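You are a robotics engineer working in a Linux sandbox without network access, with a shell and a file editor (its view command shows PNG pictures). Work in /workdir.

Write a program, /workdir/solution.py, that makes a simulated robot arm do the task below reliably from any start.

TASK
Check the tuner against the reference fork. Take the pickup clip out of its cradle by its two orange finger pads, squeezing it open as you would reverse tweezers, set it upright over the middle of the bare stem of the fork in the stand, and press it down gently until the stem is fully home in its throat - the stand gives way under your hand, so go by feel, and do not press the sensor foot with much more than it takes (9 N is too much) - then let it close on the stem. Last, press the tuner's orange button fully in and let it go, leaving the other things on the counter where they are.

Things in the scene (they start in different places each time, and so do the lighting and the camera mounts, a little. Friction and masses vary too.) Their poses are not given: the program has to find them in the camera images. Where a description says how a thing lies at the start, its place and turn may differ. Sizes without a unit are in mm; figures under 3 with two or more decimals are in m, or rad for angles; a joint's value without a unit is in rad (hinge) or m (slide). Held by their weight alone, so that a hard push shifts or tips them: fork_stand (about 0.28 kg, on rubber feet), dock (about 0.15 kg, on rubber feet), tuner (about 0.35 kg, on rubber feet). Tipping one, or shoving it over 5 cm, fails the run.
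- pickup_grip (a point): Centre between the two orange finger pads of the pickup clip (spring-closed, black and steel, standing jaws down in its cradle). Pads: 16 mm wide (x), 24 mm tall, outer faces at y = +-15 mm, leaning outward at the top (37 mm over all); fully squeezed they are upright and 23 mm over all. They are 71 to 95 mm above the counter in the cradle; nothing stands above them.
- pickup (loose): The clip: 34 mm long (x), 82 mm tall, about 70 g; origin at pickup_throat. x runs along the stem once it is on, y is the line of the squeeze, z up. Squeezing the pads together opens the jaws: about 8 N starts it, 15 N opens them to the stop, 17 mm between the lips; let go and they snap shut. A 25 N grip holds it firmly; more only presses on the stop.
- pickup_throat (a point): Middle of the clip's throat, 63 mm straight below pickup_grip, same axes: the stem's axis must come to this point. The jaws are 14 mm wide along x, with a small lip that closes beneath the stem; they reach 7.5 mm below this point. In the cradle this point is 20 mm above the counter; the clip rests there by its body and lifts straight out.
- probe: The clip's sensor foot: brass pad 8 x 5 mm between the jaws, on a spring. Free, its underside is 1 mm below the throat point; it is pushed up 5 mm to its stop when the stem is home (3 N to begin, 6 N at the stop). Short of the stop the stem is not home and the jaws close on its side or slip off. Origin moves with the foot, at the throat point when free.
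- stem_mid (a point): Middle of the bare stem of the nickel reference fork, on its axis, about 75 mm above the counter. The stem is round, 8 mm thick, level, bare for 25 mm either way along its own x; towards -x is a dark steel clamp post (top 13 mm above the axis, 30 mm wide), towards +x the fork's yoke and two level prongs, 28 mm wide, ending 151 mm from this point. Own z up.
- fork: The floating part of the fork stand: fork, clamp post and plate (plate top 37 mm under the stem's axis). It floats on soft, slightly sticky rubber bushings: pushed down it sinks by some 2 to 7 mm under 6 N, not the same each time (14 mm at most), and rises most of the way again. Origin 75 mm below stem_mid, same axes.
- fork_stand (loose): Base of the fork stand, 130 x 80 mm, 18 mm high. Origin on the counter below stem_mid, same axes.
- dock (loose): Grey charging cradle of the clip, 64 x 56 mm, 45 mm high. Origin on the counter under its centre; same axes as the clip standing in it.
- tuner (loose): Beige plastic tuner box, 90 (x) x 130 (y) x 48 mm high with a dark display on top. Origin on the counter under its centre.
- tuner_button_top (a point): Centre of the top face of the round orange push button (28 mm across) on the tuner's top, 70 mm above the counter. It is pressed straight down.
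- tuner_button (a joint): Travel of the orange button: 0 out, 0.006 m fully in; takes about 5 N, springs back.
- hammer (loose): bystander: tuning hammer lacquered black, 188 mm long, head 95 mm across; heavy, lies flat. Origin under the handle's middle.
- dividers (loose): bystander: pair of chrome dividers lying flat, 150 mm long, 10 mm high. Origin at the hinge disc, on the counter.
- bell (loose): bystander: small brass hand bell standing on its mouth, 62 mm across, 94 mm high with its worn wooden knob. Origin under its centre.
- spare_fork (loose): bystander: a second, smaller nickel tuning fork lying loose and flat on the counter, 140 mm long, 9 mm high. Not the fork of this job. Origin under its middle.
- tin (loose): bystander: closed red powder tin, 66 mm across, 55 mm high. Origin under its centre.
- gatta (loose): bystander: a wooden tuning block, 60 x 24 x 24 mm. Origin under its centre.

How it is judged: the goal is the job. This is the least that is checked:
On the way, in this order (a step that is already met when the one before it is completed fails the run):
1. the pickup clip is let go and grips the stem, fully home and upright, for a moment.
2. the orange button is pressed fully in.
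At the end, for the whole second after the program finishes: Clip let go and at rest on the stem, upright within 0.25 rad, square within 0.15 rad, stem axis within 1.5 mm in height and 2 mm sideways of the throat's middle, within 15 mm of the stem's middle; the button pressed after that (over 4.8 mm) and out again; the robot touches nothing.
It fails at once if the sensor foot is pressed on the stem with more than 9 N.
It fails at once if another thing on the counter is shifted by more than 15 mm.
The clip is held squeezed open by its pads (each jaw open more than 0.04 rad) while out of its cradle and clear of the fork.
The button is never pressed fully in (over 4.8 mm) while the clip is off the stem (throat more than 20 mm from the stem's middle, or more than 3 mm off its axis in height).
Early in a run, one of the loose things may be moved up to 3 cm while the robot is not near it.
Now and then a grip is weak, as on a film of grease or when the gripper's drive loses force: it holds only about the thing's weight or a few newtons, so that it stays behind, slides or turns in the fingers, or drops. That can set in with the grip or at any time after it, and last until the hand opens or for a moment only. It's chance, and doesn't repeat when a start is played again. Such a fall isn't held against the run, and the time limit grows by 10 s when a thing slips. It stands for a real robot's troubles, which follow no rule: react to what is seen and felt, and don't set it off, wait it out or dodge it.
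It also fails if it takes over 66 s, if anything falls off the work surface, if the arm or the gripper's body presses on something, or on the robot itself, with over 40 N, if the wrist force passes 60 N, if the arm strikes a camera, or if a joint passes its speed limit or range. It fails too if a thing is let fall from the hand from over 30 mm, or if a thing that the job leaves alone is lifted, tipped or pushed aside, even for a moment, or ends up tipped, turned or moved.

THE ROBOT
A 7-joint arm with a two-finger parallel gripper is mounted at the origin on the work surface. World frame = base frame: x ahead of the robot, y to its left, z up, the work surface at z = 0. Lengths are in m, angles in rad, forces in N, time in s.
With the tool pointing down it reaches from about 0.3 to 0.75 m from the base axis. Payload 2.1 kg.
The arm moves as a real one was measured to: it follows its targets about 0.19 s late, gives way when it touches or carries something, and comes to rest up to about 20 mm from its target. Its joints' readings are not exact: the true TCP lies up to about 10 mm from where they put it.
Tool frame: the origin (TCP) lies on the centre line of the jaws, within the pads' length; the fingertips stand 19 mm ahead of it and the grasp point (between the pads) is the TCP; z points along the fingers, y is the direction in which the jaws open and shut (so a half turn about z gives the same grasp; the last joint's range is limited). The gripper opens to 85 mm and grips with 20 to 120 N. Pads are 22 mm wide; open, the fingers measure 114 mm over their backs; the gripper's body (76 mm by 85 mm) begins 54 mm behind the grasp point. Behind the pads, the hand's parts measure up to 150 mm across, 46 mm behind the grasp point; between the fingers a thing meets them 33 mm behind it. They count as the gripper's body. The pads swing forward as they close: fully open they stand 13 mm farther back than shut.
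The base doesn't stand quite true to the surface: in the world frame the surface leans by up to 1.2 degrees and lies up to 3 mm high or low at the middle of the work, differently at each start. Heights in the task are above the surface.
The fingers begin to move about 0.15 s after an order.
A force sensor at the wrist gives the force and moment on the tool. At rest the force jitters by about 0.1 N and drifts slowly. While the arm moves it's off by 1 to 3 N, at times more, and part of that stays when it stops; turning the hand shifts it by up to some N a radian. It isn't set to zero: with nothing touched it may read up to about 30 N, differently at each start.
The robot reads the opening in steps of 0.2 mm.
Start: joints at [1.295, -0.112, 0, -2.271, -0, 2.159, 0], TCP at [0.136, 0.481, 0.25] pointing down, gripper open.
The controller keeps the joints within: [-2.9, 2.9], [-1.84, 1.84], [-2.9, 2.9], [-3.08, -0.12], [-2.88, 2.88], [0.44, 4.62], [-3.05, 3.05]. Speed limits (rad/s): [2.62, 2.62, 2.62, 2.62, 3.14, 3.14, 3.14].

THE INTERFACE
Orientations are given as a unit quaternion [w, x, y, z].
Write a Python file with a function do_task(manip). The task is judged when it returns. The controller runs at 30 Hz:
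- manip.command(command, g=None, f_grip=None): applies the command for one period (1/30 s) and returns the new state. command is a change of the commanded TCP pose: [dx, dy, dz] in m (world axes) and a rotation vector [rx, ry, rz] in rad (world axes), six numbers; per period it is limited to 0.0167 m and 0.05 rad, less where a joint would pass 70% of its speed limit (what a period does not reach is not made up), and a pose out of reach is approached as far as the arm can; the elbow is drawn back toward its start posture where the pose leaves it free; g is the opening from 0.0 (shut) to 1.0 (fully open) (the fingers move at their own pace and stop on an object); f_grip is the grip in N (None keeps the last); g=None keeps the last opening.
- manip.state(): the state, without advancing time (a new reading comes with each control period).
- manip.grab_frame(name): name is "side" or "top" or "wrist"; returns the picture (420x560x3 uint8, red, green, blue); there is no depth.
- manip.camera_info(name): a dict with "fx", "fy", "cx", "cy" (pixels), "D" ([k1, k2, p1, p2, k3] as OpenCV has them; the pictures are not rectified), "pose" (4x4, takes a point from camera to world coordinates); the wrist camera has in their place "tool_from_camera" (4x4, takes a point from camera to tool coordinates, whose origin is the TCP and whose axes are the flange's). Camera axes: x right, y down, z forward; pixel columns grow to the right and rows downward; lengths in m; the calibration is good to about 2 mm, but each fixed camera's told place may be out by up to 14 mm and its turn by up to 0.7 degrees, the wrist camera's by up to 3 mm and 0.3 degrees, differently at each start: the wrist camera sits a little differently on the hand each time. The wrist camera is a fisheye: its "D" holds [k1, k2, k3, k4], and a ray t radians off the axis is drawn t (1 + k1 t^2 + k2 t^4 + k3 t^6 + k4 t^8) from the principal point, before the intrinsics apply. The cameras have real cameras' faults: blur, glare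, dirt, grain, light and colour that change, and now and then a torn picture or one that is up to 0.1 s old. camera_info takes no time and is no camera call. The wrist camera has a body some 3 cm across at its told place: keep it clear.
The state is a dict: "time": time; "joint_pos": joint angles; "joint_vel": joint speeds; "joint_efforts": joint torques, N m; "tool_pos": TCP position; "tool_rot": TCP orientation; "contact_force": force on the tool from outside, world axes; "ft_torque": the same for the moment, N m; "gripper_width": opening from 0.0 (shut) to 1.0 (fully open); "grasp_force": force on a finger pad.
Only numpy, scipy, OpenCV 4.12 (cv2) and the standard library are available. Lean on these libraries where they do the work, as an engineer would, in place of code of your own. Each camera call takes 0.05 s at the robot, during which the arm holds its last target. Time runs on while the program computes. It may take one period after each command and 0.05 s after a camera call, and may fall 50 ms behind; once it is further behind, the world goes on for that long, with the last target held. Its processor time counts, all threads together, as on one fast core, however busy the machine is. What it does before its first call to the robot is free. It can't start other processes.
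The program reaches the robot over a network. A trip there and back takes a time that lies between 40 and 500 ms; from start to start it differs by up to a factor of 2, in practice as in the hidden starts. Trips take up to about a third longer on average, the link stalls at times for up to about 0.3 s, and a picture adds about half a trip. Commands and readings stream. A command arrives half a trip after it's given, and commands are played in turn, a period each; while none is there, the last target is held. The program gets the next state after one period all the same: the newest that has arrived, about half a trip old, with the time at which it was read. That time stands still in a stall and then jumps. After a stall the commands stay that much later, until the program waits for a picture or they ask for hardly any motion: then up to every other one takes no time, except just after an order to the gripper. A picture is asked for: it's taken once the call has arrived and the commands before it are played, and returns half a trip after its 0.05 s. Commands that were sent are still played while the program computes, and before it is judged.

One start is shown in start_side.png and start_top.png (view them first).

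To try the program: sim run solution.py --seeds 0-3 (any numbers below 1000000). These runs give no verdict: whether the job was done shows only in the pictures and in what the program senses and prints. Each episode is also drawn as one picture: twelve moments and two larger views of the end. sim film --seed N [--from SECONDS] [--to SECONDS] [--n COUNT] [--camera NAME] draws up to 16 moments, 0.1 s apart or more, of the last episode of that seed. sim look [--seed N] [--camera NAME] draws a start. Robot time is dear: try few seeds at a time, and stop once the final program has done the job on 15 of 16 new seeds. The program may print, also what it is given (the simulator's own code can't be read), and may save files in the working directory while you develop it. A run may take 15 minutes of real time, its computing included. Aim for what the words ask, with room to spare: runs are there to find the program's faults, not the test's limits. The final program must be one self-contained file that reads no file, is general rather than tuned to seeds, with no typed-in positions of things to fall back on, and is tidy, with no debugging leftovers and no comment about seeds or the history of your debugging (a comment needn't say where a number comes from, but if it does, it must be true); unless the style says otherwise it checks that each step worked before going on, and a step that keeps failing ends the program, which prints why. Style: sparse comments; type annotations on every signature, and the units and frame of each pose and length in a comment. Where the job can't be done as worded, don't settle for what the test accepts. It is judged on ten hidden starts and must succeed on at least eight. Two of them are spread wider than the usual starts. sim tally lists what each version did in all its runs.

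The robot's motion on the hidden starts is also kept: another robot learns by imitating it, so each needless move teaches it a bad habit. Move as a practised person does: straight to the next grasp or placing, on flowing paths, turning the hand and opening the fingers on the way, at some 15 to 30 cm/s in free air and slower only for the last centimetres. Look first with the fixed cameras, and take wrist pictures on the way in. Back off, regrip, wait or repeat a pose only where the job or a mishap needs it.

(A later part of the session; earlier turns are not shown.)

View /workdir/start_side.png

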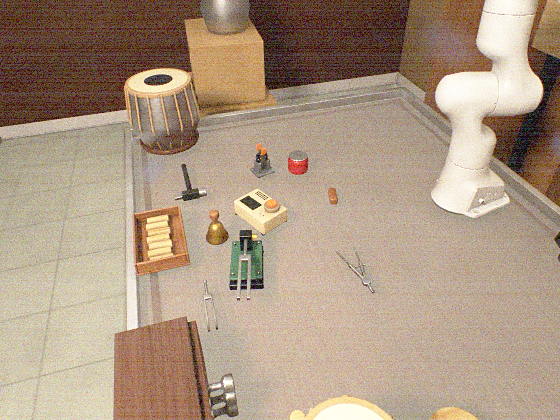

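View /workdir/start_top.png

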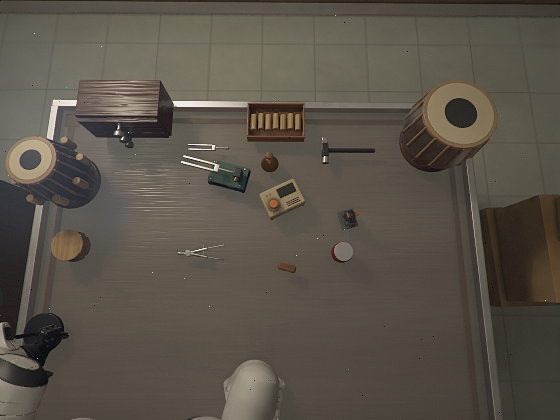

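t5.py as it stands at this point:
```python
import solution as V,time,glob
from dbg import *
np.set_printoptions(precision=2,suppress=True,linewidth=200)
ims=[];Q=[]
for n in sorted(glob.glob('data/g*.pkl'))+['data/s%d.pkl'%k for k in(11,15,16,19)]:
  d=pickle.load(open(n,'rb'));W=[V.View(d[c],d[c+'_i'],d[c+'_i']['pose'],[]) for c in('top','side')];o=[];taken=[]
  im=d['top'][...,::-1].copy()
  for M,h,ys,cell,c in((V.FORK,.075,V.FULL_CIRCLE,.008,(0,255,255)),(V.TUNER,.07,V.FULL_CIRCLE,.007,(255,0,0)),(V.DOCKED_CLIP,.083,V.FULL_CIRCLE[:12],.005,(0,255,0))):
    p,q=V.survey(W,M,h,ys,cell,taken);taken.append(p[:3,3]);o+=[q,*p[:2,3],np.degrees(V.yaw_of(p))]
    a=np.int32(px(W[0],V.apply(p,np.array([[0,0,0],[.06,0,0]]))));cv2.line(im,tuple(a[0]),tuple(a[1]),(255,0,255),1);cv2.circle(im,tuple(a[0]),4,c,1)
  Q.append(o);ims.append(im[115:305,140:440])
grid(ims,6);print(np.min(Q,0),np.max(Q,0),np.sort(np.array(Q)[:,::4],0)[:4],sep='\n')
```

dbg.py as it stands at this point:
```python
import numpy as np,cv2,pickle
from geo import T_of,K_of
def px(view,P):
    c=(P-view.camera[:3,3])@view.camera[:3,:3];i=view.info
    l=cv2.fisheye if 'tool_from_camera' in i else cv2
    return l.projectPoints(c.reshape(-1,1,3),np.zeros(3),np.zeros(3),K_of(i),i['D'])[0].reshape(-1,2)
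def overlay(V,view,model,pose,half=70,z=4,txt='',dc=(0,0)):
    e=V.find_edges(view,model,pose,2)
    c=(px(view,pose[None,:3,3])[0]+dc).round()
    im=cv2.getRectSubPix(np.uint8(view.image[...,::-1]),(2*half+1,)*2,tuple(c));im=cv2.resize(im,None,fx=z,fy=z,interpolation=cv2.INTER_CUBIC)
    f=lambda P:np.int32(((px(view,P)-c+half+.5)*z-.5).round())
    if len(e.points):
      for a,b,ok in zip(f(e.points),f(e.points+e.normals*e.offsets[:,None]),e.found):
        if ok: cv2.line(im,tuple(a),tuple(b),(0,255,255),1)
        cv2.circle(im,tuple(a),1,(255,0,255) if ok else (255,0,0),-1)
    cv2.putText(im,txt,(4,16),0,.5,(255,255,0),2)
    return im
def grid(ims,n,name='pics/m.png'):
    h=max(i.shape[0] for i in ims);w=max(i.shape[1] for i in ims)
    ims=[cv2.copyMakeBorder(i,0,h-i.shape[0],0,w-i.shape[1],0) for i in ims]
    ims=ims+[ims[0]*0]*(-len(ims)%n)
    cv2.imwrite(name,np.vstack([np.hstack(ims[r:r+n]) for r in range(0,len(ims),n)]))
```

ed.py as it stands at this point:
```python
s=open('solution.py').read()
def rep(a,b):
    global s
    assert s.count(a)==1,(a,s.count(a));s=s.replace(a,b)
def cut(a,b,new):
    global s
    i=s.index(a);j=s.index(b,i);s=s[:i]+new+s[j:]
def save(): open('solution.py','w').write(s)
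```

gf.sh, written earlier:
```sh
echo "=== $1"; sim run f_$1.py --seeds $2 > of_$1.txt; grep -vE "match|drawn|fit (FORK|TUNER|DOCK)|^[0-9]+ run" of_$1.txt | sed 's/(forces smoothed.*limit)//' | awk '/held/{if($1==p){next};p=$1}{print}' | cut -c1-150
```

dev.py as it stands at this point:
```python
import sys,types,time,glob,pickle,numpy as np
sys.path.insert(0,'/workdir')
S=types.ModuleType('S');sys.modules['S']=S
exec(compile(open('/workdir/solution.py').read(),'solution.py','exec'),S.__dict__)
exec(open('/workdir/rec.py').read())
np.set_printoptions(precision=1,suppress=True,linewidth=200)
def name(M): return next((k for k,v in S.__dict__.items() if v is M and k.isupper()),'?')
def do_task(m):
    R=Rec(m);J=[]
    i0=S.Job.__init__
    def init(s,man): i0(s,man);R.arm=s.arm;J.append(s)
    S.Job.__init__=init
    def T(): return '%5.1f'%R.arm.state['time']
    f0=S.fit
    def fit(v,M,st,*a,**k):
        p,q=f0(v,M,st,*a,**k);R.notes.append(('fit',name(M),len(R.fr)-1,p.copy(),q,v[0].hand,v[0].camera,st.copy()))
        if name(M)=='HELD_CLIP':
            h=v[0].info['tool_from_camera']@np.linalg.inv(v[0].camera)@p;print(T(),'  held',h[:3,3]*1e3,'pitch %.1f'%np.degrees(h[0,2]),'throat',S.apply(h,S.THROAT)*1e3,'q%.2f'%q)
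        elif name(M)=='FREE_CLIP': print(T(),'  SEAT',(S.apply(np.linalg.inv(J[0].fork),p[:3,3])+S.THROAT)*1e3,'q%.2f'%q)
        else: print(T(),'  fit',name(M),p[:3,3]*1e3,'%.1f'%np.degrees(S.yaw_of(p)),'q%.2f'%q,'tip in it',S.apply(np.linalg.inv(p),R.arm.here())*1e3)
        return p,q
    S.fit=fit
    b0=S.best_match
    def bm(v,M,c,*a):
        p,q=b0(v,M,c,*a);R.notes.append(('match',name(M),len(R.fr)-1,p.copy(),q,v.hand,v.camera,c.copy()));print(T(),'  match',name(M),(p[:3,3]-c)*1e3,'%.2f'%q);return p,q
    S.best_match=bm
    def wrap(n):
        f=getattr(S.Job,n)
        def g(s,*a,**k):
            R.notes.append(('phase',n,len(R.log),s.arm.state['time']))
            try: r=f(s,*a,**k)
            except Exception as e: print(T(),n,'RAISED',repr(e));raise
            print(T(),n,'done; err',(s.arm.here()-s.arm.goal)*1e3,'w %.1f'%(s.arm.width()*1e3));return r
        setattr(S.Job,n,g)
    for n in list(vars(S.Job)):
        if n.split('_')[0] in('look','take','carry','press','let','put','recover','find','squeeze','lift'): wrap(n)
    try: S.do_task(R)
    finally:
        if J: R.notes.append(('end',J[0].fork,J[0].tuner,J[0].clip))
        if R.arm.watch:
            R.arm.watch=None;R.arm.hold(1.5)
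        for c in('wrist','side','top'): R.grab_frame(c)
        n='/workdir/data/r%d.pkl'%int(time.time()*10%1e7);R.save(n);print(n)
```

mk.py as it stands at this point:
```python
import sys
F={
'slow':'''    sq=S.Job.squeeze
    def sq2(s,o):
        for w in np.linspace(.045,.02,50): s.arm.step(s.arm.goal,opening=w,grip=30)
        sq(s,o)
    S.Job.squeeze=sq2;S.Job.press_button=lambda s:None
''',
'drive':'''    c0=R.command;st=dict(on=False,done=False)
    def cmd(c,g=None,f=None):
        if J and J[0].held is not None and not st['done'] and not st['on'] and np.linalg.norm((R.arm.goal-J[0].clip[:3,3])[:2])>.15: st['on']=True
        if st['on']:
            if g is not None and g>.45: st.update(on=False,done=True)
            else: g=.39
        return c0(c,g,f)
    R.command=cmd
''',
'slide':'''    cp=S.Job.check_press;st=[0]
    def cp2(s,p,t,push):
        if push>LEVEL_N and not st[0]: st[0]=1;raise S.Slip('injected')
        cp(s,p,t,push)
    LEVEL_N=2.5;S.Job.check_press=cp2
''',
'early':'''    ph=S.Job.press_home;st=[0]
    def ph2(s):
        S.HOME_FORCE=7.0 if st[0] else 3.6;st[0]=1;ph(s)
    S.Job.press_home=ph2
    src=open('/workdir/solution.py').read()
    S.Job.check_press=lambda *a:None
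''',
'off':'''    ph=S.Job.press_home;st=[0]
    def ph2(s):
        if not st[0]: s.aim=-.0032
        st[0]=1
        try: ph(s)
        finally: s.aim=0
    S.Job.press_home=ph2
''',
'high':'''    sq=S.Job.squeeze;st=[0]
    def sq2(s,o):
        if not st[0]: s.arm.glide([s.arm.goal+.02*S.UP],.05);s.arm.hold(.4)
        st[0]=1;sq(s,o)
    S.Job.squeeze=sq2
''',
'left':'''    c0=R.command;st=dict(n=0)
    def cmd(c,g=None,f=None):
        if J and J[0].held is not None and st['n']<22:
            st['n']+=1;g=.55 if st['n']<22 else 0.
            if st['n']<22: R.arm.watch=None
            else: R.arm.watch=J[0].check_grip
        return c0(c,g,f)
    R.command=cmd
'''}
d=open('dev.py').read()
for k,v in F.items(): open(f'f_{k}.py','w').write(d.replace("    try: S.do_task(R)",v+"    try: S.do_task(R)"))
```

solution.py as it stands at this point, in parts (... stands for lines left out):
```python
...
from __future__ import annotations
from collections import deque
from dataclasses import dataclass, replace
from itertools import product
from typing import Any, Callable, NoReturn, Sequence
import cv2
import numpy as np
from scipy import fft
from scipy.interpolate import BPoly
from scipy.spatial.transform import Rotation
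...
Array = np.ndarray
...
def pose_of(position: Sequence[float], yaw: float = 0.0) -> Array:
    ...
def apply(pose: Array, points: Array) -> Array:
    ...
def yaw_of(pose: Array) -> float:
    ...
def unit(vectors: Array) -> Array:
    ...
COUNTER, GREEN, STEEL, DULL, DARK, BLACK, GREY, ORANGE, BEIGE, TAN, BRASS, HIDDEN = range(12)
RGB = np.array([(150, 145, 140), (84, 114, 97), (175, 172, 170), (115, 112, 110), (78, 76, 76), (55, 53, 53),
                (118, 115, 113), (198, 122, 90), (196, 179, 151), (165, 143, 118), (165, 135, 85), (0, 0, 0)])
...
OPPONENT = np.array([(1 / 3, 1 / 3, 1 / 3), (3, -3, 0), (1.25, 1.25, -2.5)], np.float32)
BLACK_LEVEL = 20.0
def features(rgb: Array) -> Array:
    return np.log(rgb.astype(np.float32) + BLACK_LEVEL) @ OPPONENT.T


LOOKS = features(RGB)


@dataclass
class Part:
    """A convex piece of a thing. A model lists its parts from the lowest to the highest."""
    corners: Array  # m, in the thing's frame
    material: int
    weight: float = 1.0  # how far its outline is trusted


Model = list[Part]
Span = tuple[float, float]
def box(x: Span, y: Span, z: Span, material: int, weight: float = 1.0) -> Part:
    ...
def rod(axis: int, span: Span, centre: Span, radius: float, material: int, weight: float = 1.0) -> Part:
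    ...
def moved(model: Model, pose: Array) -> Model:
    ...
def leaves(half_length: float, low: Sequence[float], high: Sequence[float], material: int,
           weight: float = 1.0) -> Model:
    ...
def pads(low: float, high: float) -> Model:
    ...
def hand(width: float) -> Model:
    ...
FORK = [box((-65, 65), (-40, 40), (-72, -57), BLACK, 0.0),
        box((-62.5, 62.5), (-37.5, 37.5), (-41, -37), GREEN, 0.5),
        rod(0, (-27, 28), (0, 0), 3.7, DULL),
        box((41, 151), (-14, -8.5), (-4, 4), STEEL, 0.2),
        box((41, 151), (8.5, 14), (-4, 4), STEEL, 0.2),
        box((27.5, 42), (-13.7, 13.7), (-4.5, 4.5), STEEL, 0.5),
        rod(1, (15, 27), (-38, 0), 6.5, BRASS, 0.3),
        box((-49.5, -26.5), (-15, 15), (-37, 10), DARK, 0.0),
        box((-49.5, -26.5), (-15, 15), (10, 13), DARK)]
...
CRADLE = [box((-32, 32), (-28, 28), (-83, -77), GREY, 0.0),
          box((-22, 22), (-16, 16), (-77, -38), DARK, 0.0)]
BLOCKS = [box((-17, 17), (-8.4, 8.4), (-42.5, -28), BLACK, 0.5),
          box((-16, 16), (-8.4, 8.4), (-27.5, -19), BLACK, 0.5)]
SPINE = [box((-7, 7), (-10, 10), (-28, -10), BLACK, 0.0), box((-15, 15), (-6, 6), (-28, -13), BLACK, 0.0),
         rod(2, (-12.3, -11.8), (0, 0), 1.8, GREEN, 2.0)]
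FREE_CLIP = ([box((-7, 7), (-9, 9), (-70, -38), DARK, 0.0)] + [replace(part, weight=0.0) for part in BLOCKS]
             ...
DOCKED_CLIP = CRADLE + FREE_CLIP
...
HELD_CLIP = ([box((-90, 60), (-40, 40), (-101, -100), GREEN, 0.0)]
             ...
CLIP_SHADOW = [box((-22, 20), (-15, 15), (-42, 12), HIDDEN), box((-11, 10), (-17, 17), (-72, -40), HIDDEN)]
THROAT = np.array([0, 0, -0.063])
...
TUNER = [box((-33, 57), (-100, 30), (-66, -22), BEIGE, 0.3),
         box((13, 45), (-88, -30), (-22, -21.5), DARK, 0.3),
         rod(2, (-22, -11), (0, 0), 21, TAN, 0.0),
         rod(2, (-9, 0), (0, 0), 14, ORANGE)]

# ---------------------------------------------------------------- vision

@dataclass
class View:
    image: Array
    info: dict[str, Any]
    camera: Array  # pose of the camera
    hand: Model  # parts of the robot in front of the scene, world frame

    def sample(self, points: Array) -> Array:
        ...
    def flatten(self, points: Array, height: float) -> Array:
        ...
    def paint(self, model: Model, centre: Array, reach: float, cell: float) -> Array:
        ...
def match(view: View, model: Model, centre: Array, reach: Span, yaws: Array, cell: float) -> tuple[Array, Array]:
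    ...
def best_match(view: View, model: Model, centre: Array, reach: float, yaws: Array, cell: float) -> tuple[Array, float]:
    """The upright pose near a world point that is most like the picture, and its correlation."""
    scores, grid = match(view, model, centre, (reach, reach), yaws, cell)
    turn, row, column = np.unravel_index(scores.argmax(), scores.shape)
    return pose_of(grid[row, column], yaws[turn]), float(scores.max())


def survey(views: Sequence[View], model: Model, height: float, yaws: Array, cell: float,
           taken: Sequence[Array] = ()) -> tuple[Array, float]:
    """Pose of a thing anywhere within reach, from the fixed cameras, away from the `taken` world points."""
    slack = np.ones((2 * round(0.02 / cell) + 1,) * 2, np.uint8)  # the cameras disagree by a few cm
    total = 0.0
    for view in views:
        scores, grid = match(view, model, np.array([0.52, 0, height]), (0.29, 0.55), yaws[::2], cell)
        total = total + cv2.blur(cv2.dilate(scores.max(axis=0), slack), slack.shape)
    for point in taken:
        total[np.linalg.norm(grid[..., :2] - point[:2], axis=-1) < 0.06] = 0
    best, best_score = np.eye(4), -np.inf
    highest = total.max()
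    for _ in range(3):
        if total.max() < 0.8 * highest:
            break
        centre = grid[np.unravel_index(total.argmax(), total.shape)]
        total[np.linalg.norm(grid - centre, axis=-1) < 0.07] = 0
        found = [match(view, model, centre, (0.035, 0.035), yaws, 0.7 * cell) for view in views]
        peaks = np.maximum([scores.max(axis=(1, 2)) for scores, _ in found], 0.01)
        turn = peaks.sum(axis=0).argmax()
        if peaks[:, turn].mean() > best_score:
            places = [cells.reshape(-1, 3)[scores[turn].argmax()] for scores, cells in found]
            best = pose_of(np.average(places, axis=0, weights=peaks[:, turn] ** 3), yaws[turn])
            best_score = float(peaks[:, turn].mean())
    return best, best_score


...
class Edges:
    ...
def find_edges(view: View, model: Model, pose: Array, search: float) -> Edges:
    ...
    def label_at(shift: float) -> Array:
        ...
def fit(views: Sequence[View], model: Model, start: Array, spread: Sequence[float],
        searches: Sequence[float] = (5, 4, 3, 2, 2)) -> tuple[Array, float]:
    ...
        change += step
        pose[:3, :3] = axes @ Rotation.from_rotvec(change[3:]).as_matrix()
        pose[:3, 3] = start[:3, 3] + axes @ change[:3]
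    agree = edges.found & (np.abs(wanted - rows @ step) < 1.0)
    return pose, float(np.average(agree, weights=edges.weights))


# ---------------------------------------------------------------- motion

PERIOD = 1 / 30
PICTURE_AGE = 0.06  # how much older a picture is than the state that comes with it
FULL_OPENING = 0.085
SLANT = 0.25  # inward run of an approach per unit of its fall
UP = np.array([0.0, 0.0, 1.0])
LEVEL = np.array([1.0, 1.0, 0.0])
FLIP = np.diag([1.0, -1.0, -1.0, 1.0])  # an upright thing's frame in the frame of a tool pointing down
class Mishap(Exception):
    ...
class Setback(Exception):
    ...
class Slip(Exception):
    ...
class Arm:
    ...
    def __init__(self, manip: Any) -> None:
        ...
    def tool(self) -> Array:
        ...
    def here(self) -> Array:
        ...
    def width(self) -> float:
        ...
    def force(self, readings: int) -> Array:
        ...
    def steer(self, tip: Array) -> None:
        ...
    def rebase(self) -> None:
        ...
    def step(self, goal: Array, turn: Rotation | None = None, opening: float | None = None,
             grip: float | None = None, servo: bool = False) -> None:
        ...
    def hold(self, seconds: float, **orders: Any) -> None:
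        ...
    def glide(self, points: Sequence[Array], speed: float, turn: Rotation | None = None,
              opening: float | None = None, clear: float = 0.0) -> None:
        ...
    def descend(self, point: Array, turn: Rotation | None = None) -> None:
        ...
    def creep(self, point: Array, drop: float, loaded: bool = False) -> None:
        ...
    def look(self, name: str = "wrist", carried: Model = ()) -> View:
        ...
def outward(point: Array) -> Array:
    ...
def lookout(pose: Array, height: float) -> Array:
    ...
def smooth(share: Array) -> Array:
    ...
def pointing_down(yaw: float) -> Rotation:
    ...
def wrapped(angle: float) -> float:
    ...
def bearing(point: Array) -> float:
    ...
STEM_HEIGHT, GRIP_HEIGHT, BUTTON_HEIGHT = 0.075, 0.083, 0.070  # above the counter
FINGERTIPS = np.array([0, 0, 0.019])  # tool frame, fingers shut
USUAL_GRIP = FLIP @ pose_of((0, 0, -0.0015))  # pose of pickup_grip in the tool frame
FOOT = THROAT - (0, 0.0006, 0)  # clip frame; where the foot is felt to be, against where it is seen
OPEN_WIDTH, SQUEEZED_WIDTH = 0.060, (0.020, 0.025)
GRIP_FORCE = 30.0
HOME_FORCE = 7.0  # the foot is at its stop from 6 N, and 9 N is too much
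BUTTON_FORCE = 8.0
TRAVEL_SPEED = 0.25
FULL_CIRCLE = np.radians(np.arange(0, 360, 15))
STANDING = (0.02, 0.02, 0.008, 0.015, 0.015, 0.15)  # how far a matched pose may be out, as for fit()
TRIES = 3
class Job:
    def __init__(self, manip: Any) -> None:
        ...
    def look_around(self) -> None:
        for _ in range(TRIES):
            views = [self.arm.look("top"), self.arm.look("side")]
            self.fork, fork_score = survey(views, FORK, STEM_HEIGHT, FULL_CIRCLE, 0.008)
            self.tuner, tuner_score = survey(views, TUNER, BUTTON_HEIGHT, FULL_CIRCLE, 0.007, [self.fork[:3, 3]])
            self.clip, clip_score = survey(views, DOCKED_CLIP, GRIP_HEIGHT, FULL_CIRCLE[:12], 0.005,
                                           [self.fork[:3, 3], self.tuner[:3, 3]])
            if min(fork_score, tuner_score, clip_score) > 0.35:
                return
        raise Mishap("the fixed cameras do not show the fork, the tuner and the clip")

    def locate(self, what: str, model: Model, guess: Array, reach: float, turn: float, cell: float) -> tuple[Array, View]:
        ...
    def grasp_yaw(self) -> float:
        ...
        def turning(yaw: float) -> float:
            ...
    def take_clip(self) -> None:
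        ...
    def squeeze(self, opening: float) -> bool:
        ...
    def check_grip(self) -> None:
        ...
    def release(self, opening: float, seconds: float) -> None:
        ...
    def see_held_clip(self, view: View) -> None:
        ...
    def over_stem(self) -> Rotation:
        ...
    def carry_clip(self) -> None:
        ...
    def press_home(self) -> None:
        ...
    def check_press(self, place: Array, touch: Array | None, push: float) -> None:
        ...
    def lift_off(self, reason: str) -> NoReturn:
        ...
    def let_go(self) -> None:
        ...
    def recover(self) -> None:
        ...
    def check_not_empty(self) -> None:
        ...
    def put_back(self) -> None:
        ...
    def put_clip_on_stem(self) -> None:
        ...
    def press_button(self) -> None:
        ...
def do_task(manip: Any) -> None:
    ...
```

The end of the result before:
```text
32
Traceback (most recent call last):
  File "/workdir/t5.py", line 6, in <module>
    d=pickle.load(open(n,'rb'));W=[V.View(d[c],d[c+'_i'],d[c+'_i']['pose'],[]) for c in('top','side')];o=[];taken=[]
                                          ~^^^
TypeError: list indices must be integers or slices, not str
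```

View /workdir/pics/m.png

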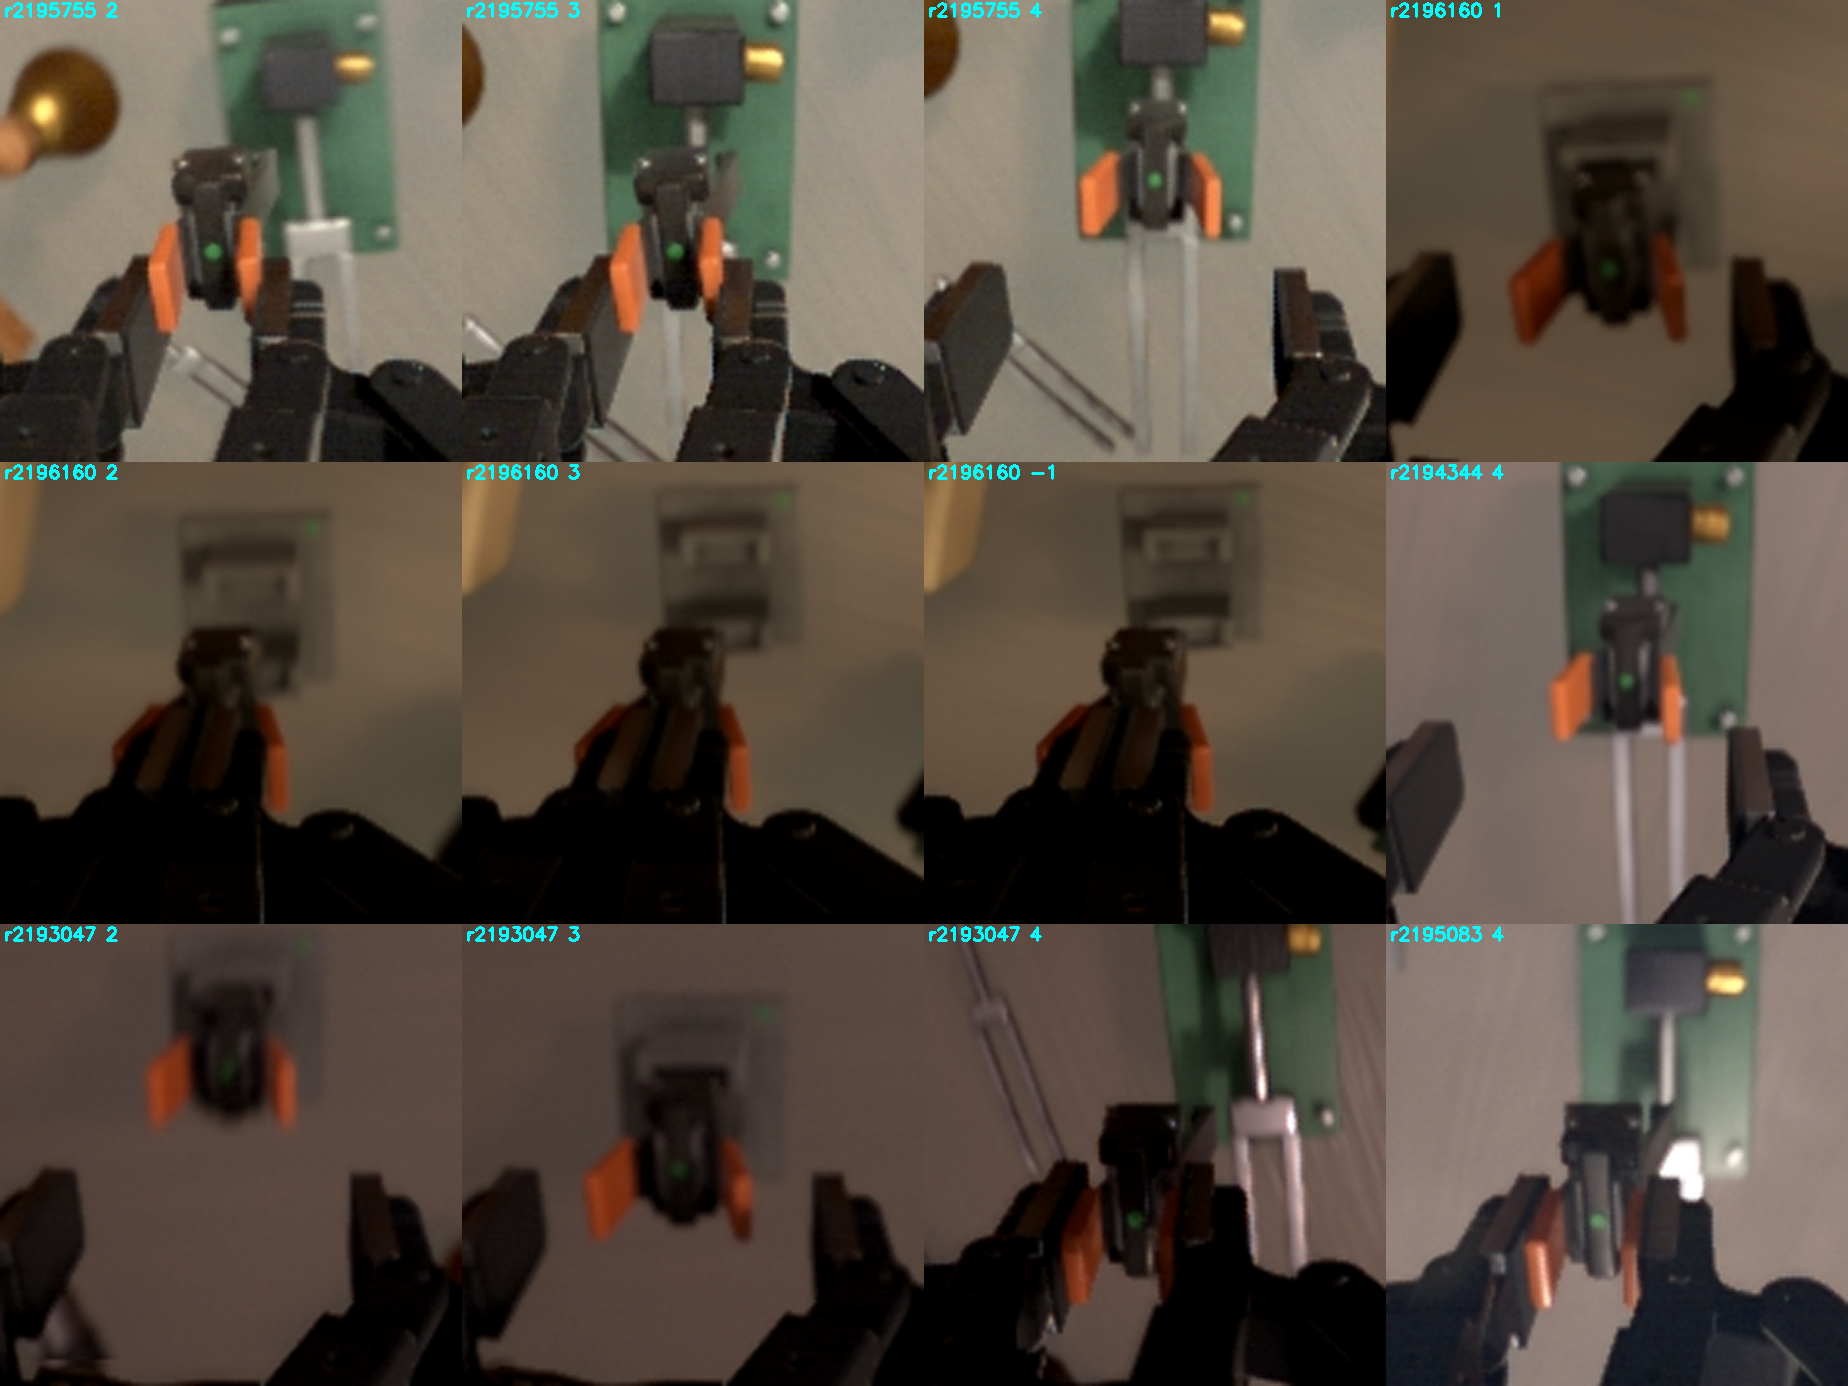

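```bash
cd /workdir; sed -i "s/data\/g\*.pkl/data\/g[0-9]*.pkl/" t5.py; python3 t5.py
```

View /workdir/pics/m.png

```text
[  0.54   0.44  -0.04  60.     0.5    0.36  -0.44 -90.     0.6    0.41  -0.43   0.  ]
[  0.83   0.7    0.27 120.     0.86   0.64   0.02  30.     0.88   0.67   0.01 165.  ]
[[0.54 0.5  0.6 ]
 [0.68 0.51 0.7 ]
 [0.69 0.54 0.71]
 [0.7  0.55 0.72]]
```

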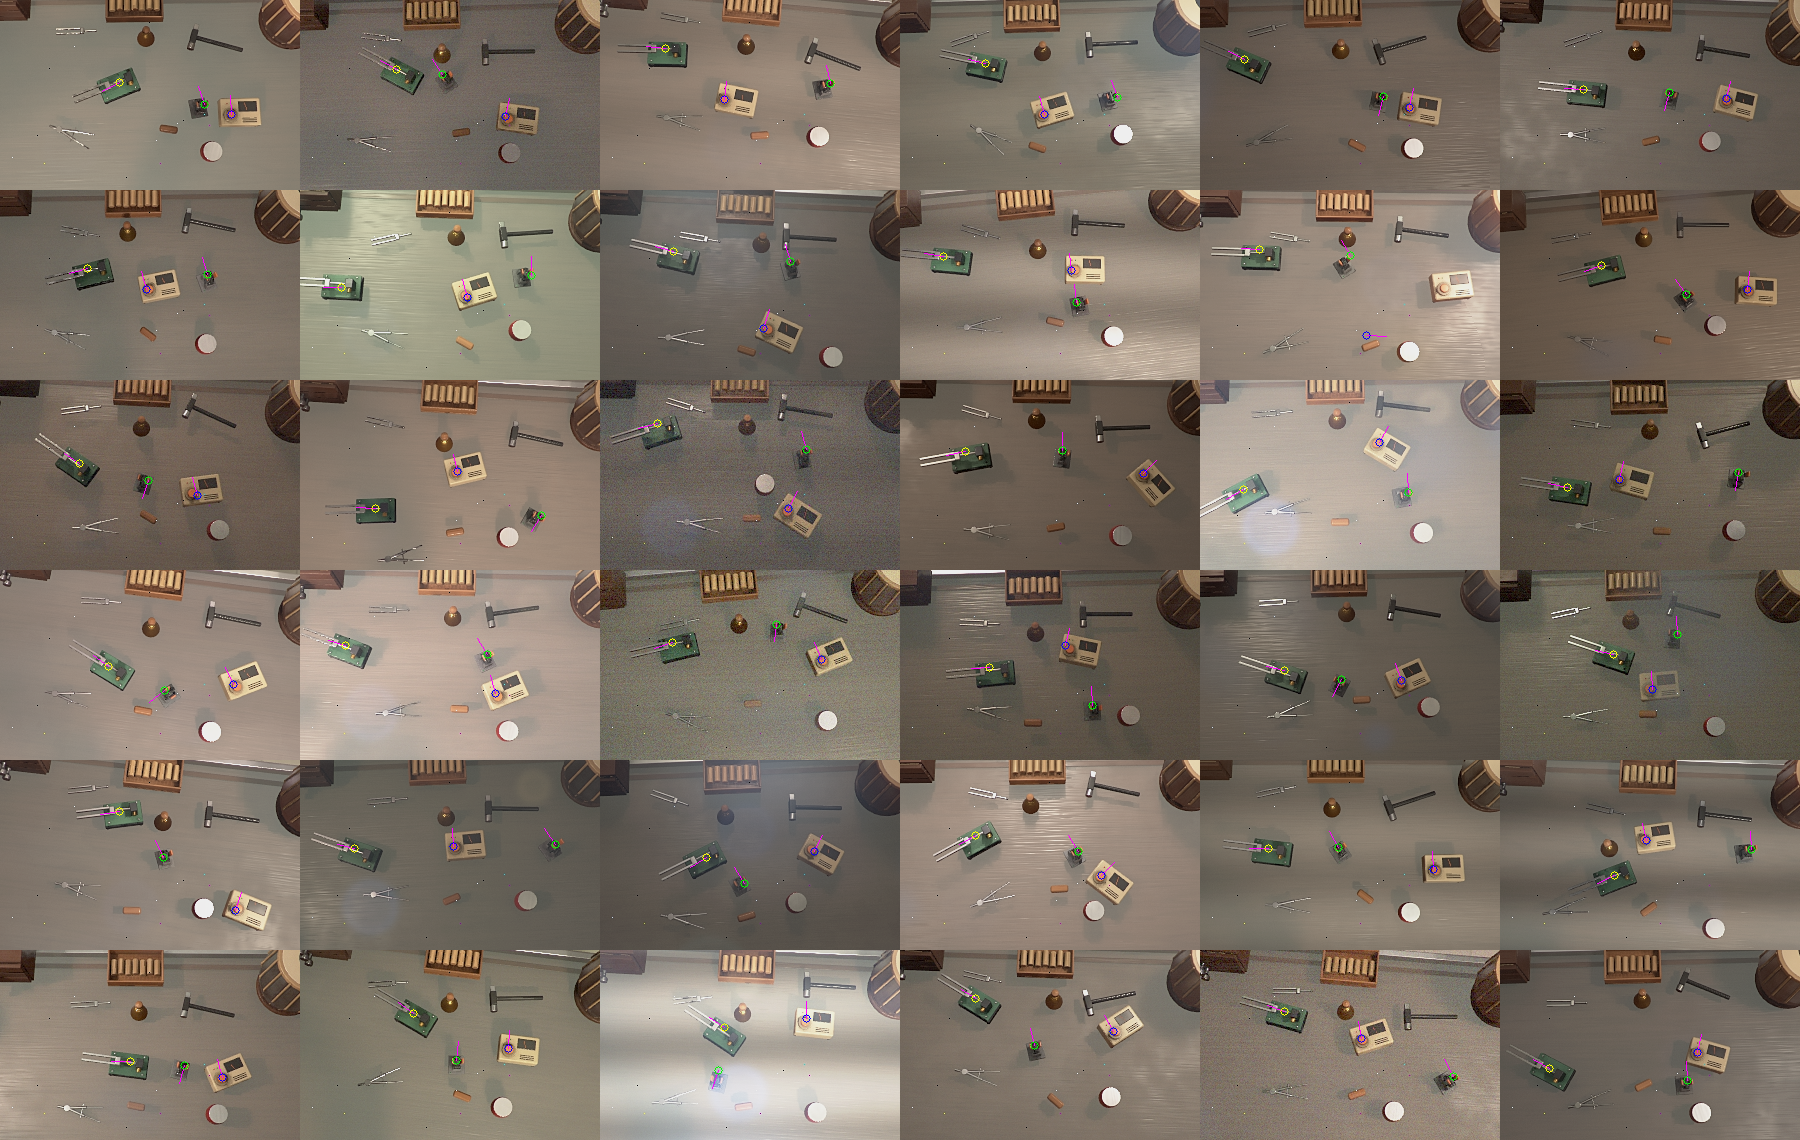

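```bash
cd /workdir; cat > t13.py <<'E'
import solution as V,time,glob
from dbg import *
from multiprocessing import Pool
np.set_printoptions(precision=2,suppress=True,linewidth=200)
def cands(views,model,height,yaws,cell):
    slack=np.ones((2*round(.02/cell)+1,)*2,np.uint8);total=0
    for view in views:
        s,grid=V.match(view,model,np.array([.52,0,height]),(.29,.55),yaws[::2],cell);total=total+cv2.blur(cv2.dilate(s.max(0),slack),slack.shape)
    o=[]
    for _ in range(5):
        t=total.max();c=grid[np.unravel_index(total.argmax(),total.shape)];total[np.linalg.norm(grid-c,axis=-1)<.07]=0
        f=[V.match(v,model,c,(.035,.035),yaws,.7*cell) for v in views];pk=np.array([s.max((1,2)) for s,_ in f]);k=pk.sum(0).argmax()
        q=[V.fit([v],model,V.pose_of(g.reshape(-1,3)[s[k].argmax()],yaws[k]),(.01,.01,.002,.005,.005,.15),(3,2,2))[1] for v,(s,g) in zip(views,f)]
        o.append([t/2,*pk[:,k],*q,*c[:2]])
    return np.array(o)
def run(n):
    d=pickle.load(open(n,'rb'));W=[V.View(d[c],d[c+'_i'],d[c+'_i']['pose'],[]) for c in('top','side')]
    return cands(W,V.TUNER,.07,V.FULL_CIRCLE,.007)
N=sorted(glob.glob('data/g[0-9]*.pkl'))+['data/s%d.pkl'%k for k in range(24)]
R=Pool(4).map(run,N);print(R[10])
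for w in(0,.5,1):
    m=[]
    for r in R:
        s=r[:,1:3].mean(1)+w*r[:,3:5].mean(1);b=s.argmax();far=np.linalg.norm(r[:,5:]-r[b,5:],axis=1)>.12;m.append(s[b]-s[far].max())
    print(w,np.sort(m)[:6],np.argsort(m)[:6],np.median(m))
E
python3 t13.py
```

```text
[[ 0.47  0.47  0.48  0.16  0.13  0.42  0.55]
 [ 0.43  0.51  0.52  0.23  0.15  0.37 -0.13]
 [ 0.41  0.47  0.45  0.21  0.09  0.7  -0.07]
 [ 0.39  0.32  0.51  0.68  0.92  0.53 -0.39]
 [ 0.35  0.35  0.49  0.26  0.13  0.35 -0.2 ]]
0 [0.03 0.04 0.04 0.05 0.05 0.09] [24 47 10 48  4 38] 0.24124587327241898
0.5 [0.21 0.27 0.34 0.35 0.36 0.43] [10  4 48 47 24 38] 0.609880320238539
1 [0.48 0.52 0.62 0.63 0.66 0.75] [ 4 10 24 48 47 22] 0.9572223673394307
```

```bash
cd /workdir; python3 - <<'E'
from ed import *
import ed
cut("    for _ in range(3):\n        if total.max()","    return best, best_score",'''    for _ in range(6):
        if total.max() < 0.7 * highest:
            break
        centre = grid[np.unravel_index(total.argmax(), total.shape)]
        total[np.linalg.norm(grid - centre, axis=-1) < 0.07] = 0
        found = [match(view, model, centre, (0.035, 0.035), yaws, 0.7 * cell) for view in views]
        peaks = np.maximum([scores.max(axis=(1, 2)) for scores, _ in found], 0.01)
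        turn = peaks.sum(axis=0).argmax()
        places = [cells.reshape(-1, 3)[scores[turn].argmax()] for scores, cells in found]
        confirmed = [fit([view], model, pose_of(place, yaws[turn]), (0.01, 0.01, 0.002, 0.005, 0.005, 0.15), (3, 2, 2))[1]
                     for view, place in zip(views, places)]
        score = float(peaks[:, turn].mean() + 0.5 * np.mean(confirmed))
        if score > best_score:
            best, best_score = pose_of(np.average(places, axis=0, weights=peaks[:, turn] ** 3), yaws[turn]), score
''')
s=ed.s;a=s.index("def survey(");b=s.index("@dataclass\nclass Edges");sv=s[a:b];s=s[:a]+s[b:]
k=s.index("# ---------------------------------------------------------------- motion");ed.s=s[:k].rstrip()+"\n\n\n"+sv+s[k:]
rep("clip_score) > 0.35","clip_score) > 0.45")
save()
E
cp pics/m.png pics/m_old.png; python3 t5.py; python3 - <<'E'
import cv2,numpy as np
a=cv2.imread('pics/m.png');b=cv2.imread('pics/m_old.png');print([(r,c) for r in range(6) for c in range(6) if (a[r*190:r*190+190,c*300:c*300+300]!=b[r*190:r*190+190,c*300:c*300+300]).any()])
E
sed -i "s/^        p,q=f0(v,M,st,\*a,\*\*k);/        p,q=f0(v,M,st,*a,**k)\n        if 'pose' in v[0].info: return p,q\n        /" dev.py
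python3 - <<'E'
d=open('/workdir/dev.py').read()
d=d.replace("SEAT',(S.apply(np.linalg.inv(J[0].fork)","SEAT',(S.apply(np.linalg.inv([n for n in R.notes if n[:2]==('fit','FORK')][-1][3])")
d=d.replace("h=v[0].info['tool_from_camera']@np.linalg.inv(v[0].camera)@p;","h=S.FLIP@p;")
open('/workdir/dev.py','w').write(d)
m=open('/workdir/mk.py').read()
m=m.replace("st[0]=1;sq(s,o)","st[0]=1;return sq(s,o)").replace("        sq(s,o)","        return sq(s,o)")
open('/workdir/mk.py','w').write(m)
E
python3 mk.py; bash gf.sh early 8; bash gf.sh left 17
```

```text
[  0.84   0.44  -0.04  60.     0.82   0.41  -0.44 -45.     1.04   0.41  -0.43   0.  ]
[  1.3    0.7    0.27 120.     1.35   0.64   0.02  30.     1.35   0.67   0.01 165.  ]
[[0.84 0.82 1.04]
 [1.09 0.89 1.04]
 [1.12 0.91 1.09]
 [1.13 0.95 1.13]]
[(1, 4)]
=== early
seed 8: ran (37.49 s, 0.33 s of it while the program computed)
  peaks : {'wrist_N': 14.98, 'joint_speed': 0.26}
  printed:
      0.4 look_around done; err [ 0. -0.  0.] w 85.1
      7.7 squeeze done; err [0.7 0.1 4. ] w 21.9
      7.7 take_clip done; err [0.7 0.1 4. ] w 21.9
     10.9   held [0.8 1.6 2.7] pitch -0.9 throat [ 1.8  0.9 65.7] q0.94
     12.7   held [0.8 1.5 2.5] pitch -1.1 throat [ 2.   0.8 65.5] q0.96
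     12.7 carry_clip done; err [0. 0. 0.] w 21.9
     16.7 press_home done; err [ 0.6 -0.   8.5] w 21.9
     18.1   SEAT [ 1.8 -3.2 -8.8] q0.90
     18.3   SEAT [ 1.9 -3.4 -9.4] q0.85
     18.5   SEAT [  2.3  -3.5 -10.2] q0.87
     20.4 squeeze done; err [-1.6 -0.9 -1.4] w 21.7
     20.4 let_go RAISED Setback('the clip was not home on the stem')
    Trying again: the clip was not home on the stem.
     21.3   held [-0.3  1.3  3.4] pitch -0.9 throat [ 0.7  0.9 66.4] q0.77
     22.9   held [-0.3  1.3  3.4] pitch -1.2 throat [ 1.   1.1 66.4] q0.85
     22.9 carry_clip done; err [0. 0. 0.] w 21.7
     28.1 press_home done; err [ 0.4  0.5 15.9] w 21.7
     29.4   SEAT [-3.6 -0.2  0. ] q0.88
     29.4 let_go done; err [ 2.2  0.9 -6.7] w 59.9
     29.4 put_clip_on_stem done; err [ 2.2  0.9 -6.7] w 59.9
     35.5 press_button done; err [  4.4  -0.  -31.5] w 0.0
    /workdir/data/r2200581.pkl
=== left
seed 17: ran (29.11 s, 0.29 s of it while the program computed)
  peaks : {'wrist_N': 11.09, 'joint_speed': 0.23}
  printed:
      0.3 look_around done; err [ 0. -0. -0.] w 85.1
      6.9 squeeze done; err [1.7 1.1 4.4] w 22.0
      6.9 take_clip done; err [1.7 1.1 4.4] w 22.0
      7.6 carry_clip RAISED Slip('the fingers stand 47 mm apart')
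    The clip slipped: the fingers stand 47 mm apart.
      8.1 put_back RAISED Slip('the fingers are empty')
      8.6 recover done; err [ 2.2  3.6 -1.1] w 18.3
     12.1 squeeze done; err [0.8 0.1 3.9] w 21.9
     12.1 take_clip done; err [0.8 0.1 3.9] w 21.9
     14.2   held [0.2 1.  1.7] pitch -0.7 throat [ 1.   0.5 64.7] q0.88
     15.9   held [0.3 1.1 1.7] pitch -0.9 throat [ 1.3  0.6 64.7] q0.89
     15.9 carry_clip done; err [0. 0. 0.] w 21.9
     20.9 press_home done; err [ 0.2 -0.1 16.7] w 21.9
     22.2   SEAT [-2.5 -1.4  0.7] q0.93
     22.2 let_go done; err [ 3.  -0.3 -6.3] w 59.9
     22.2 put_clip_on_stem done; err [ 3.  -0.3 -6.3] w 59.9
     27.3 press_button done; err [  4.8   1.  -27.2] w 0.0
    /workdir/data/r2201463.pkl
```

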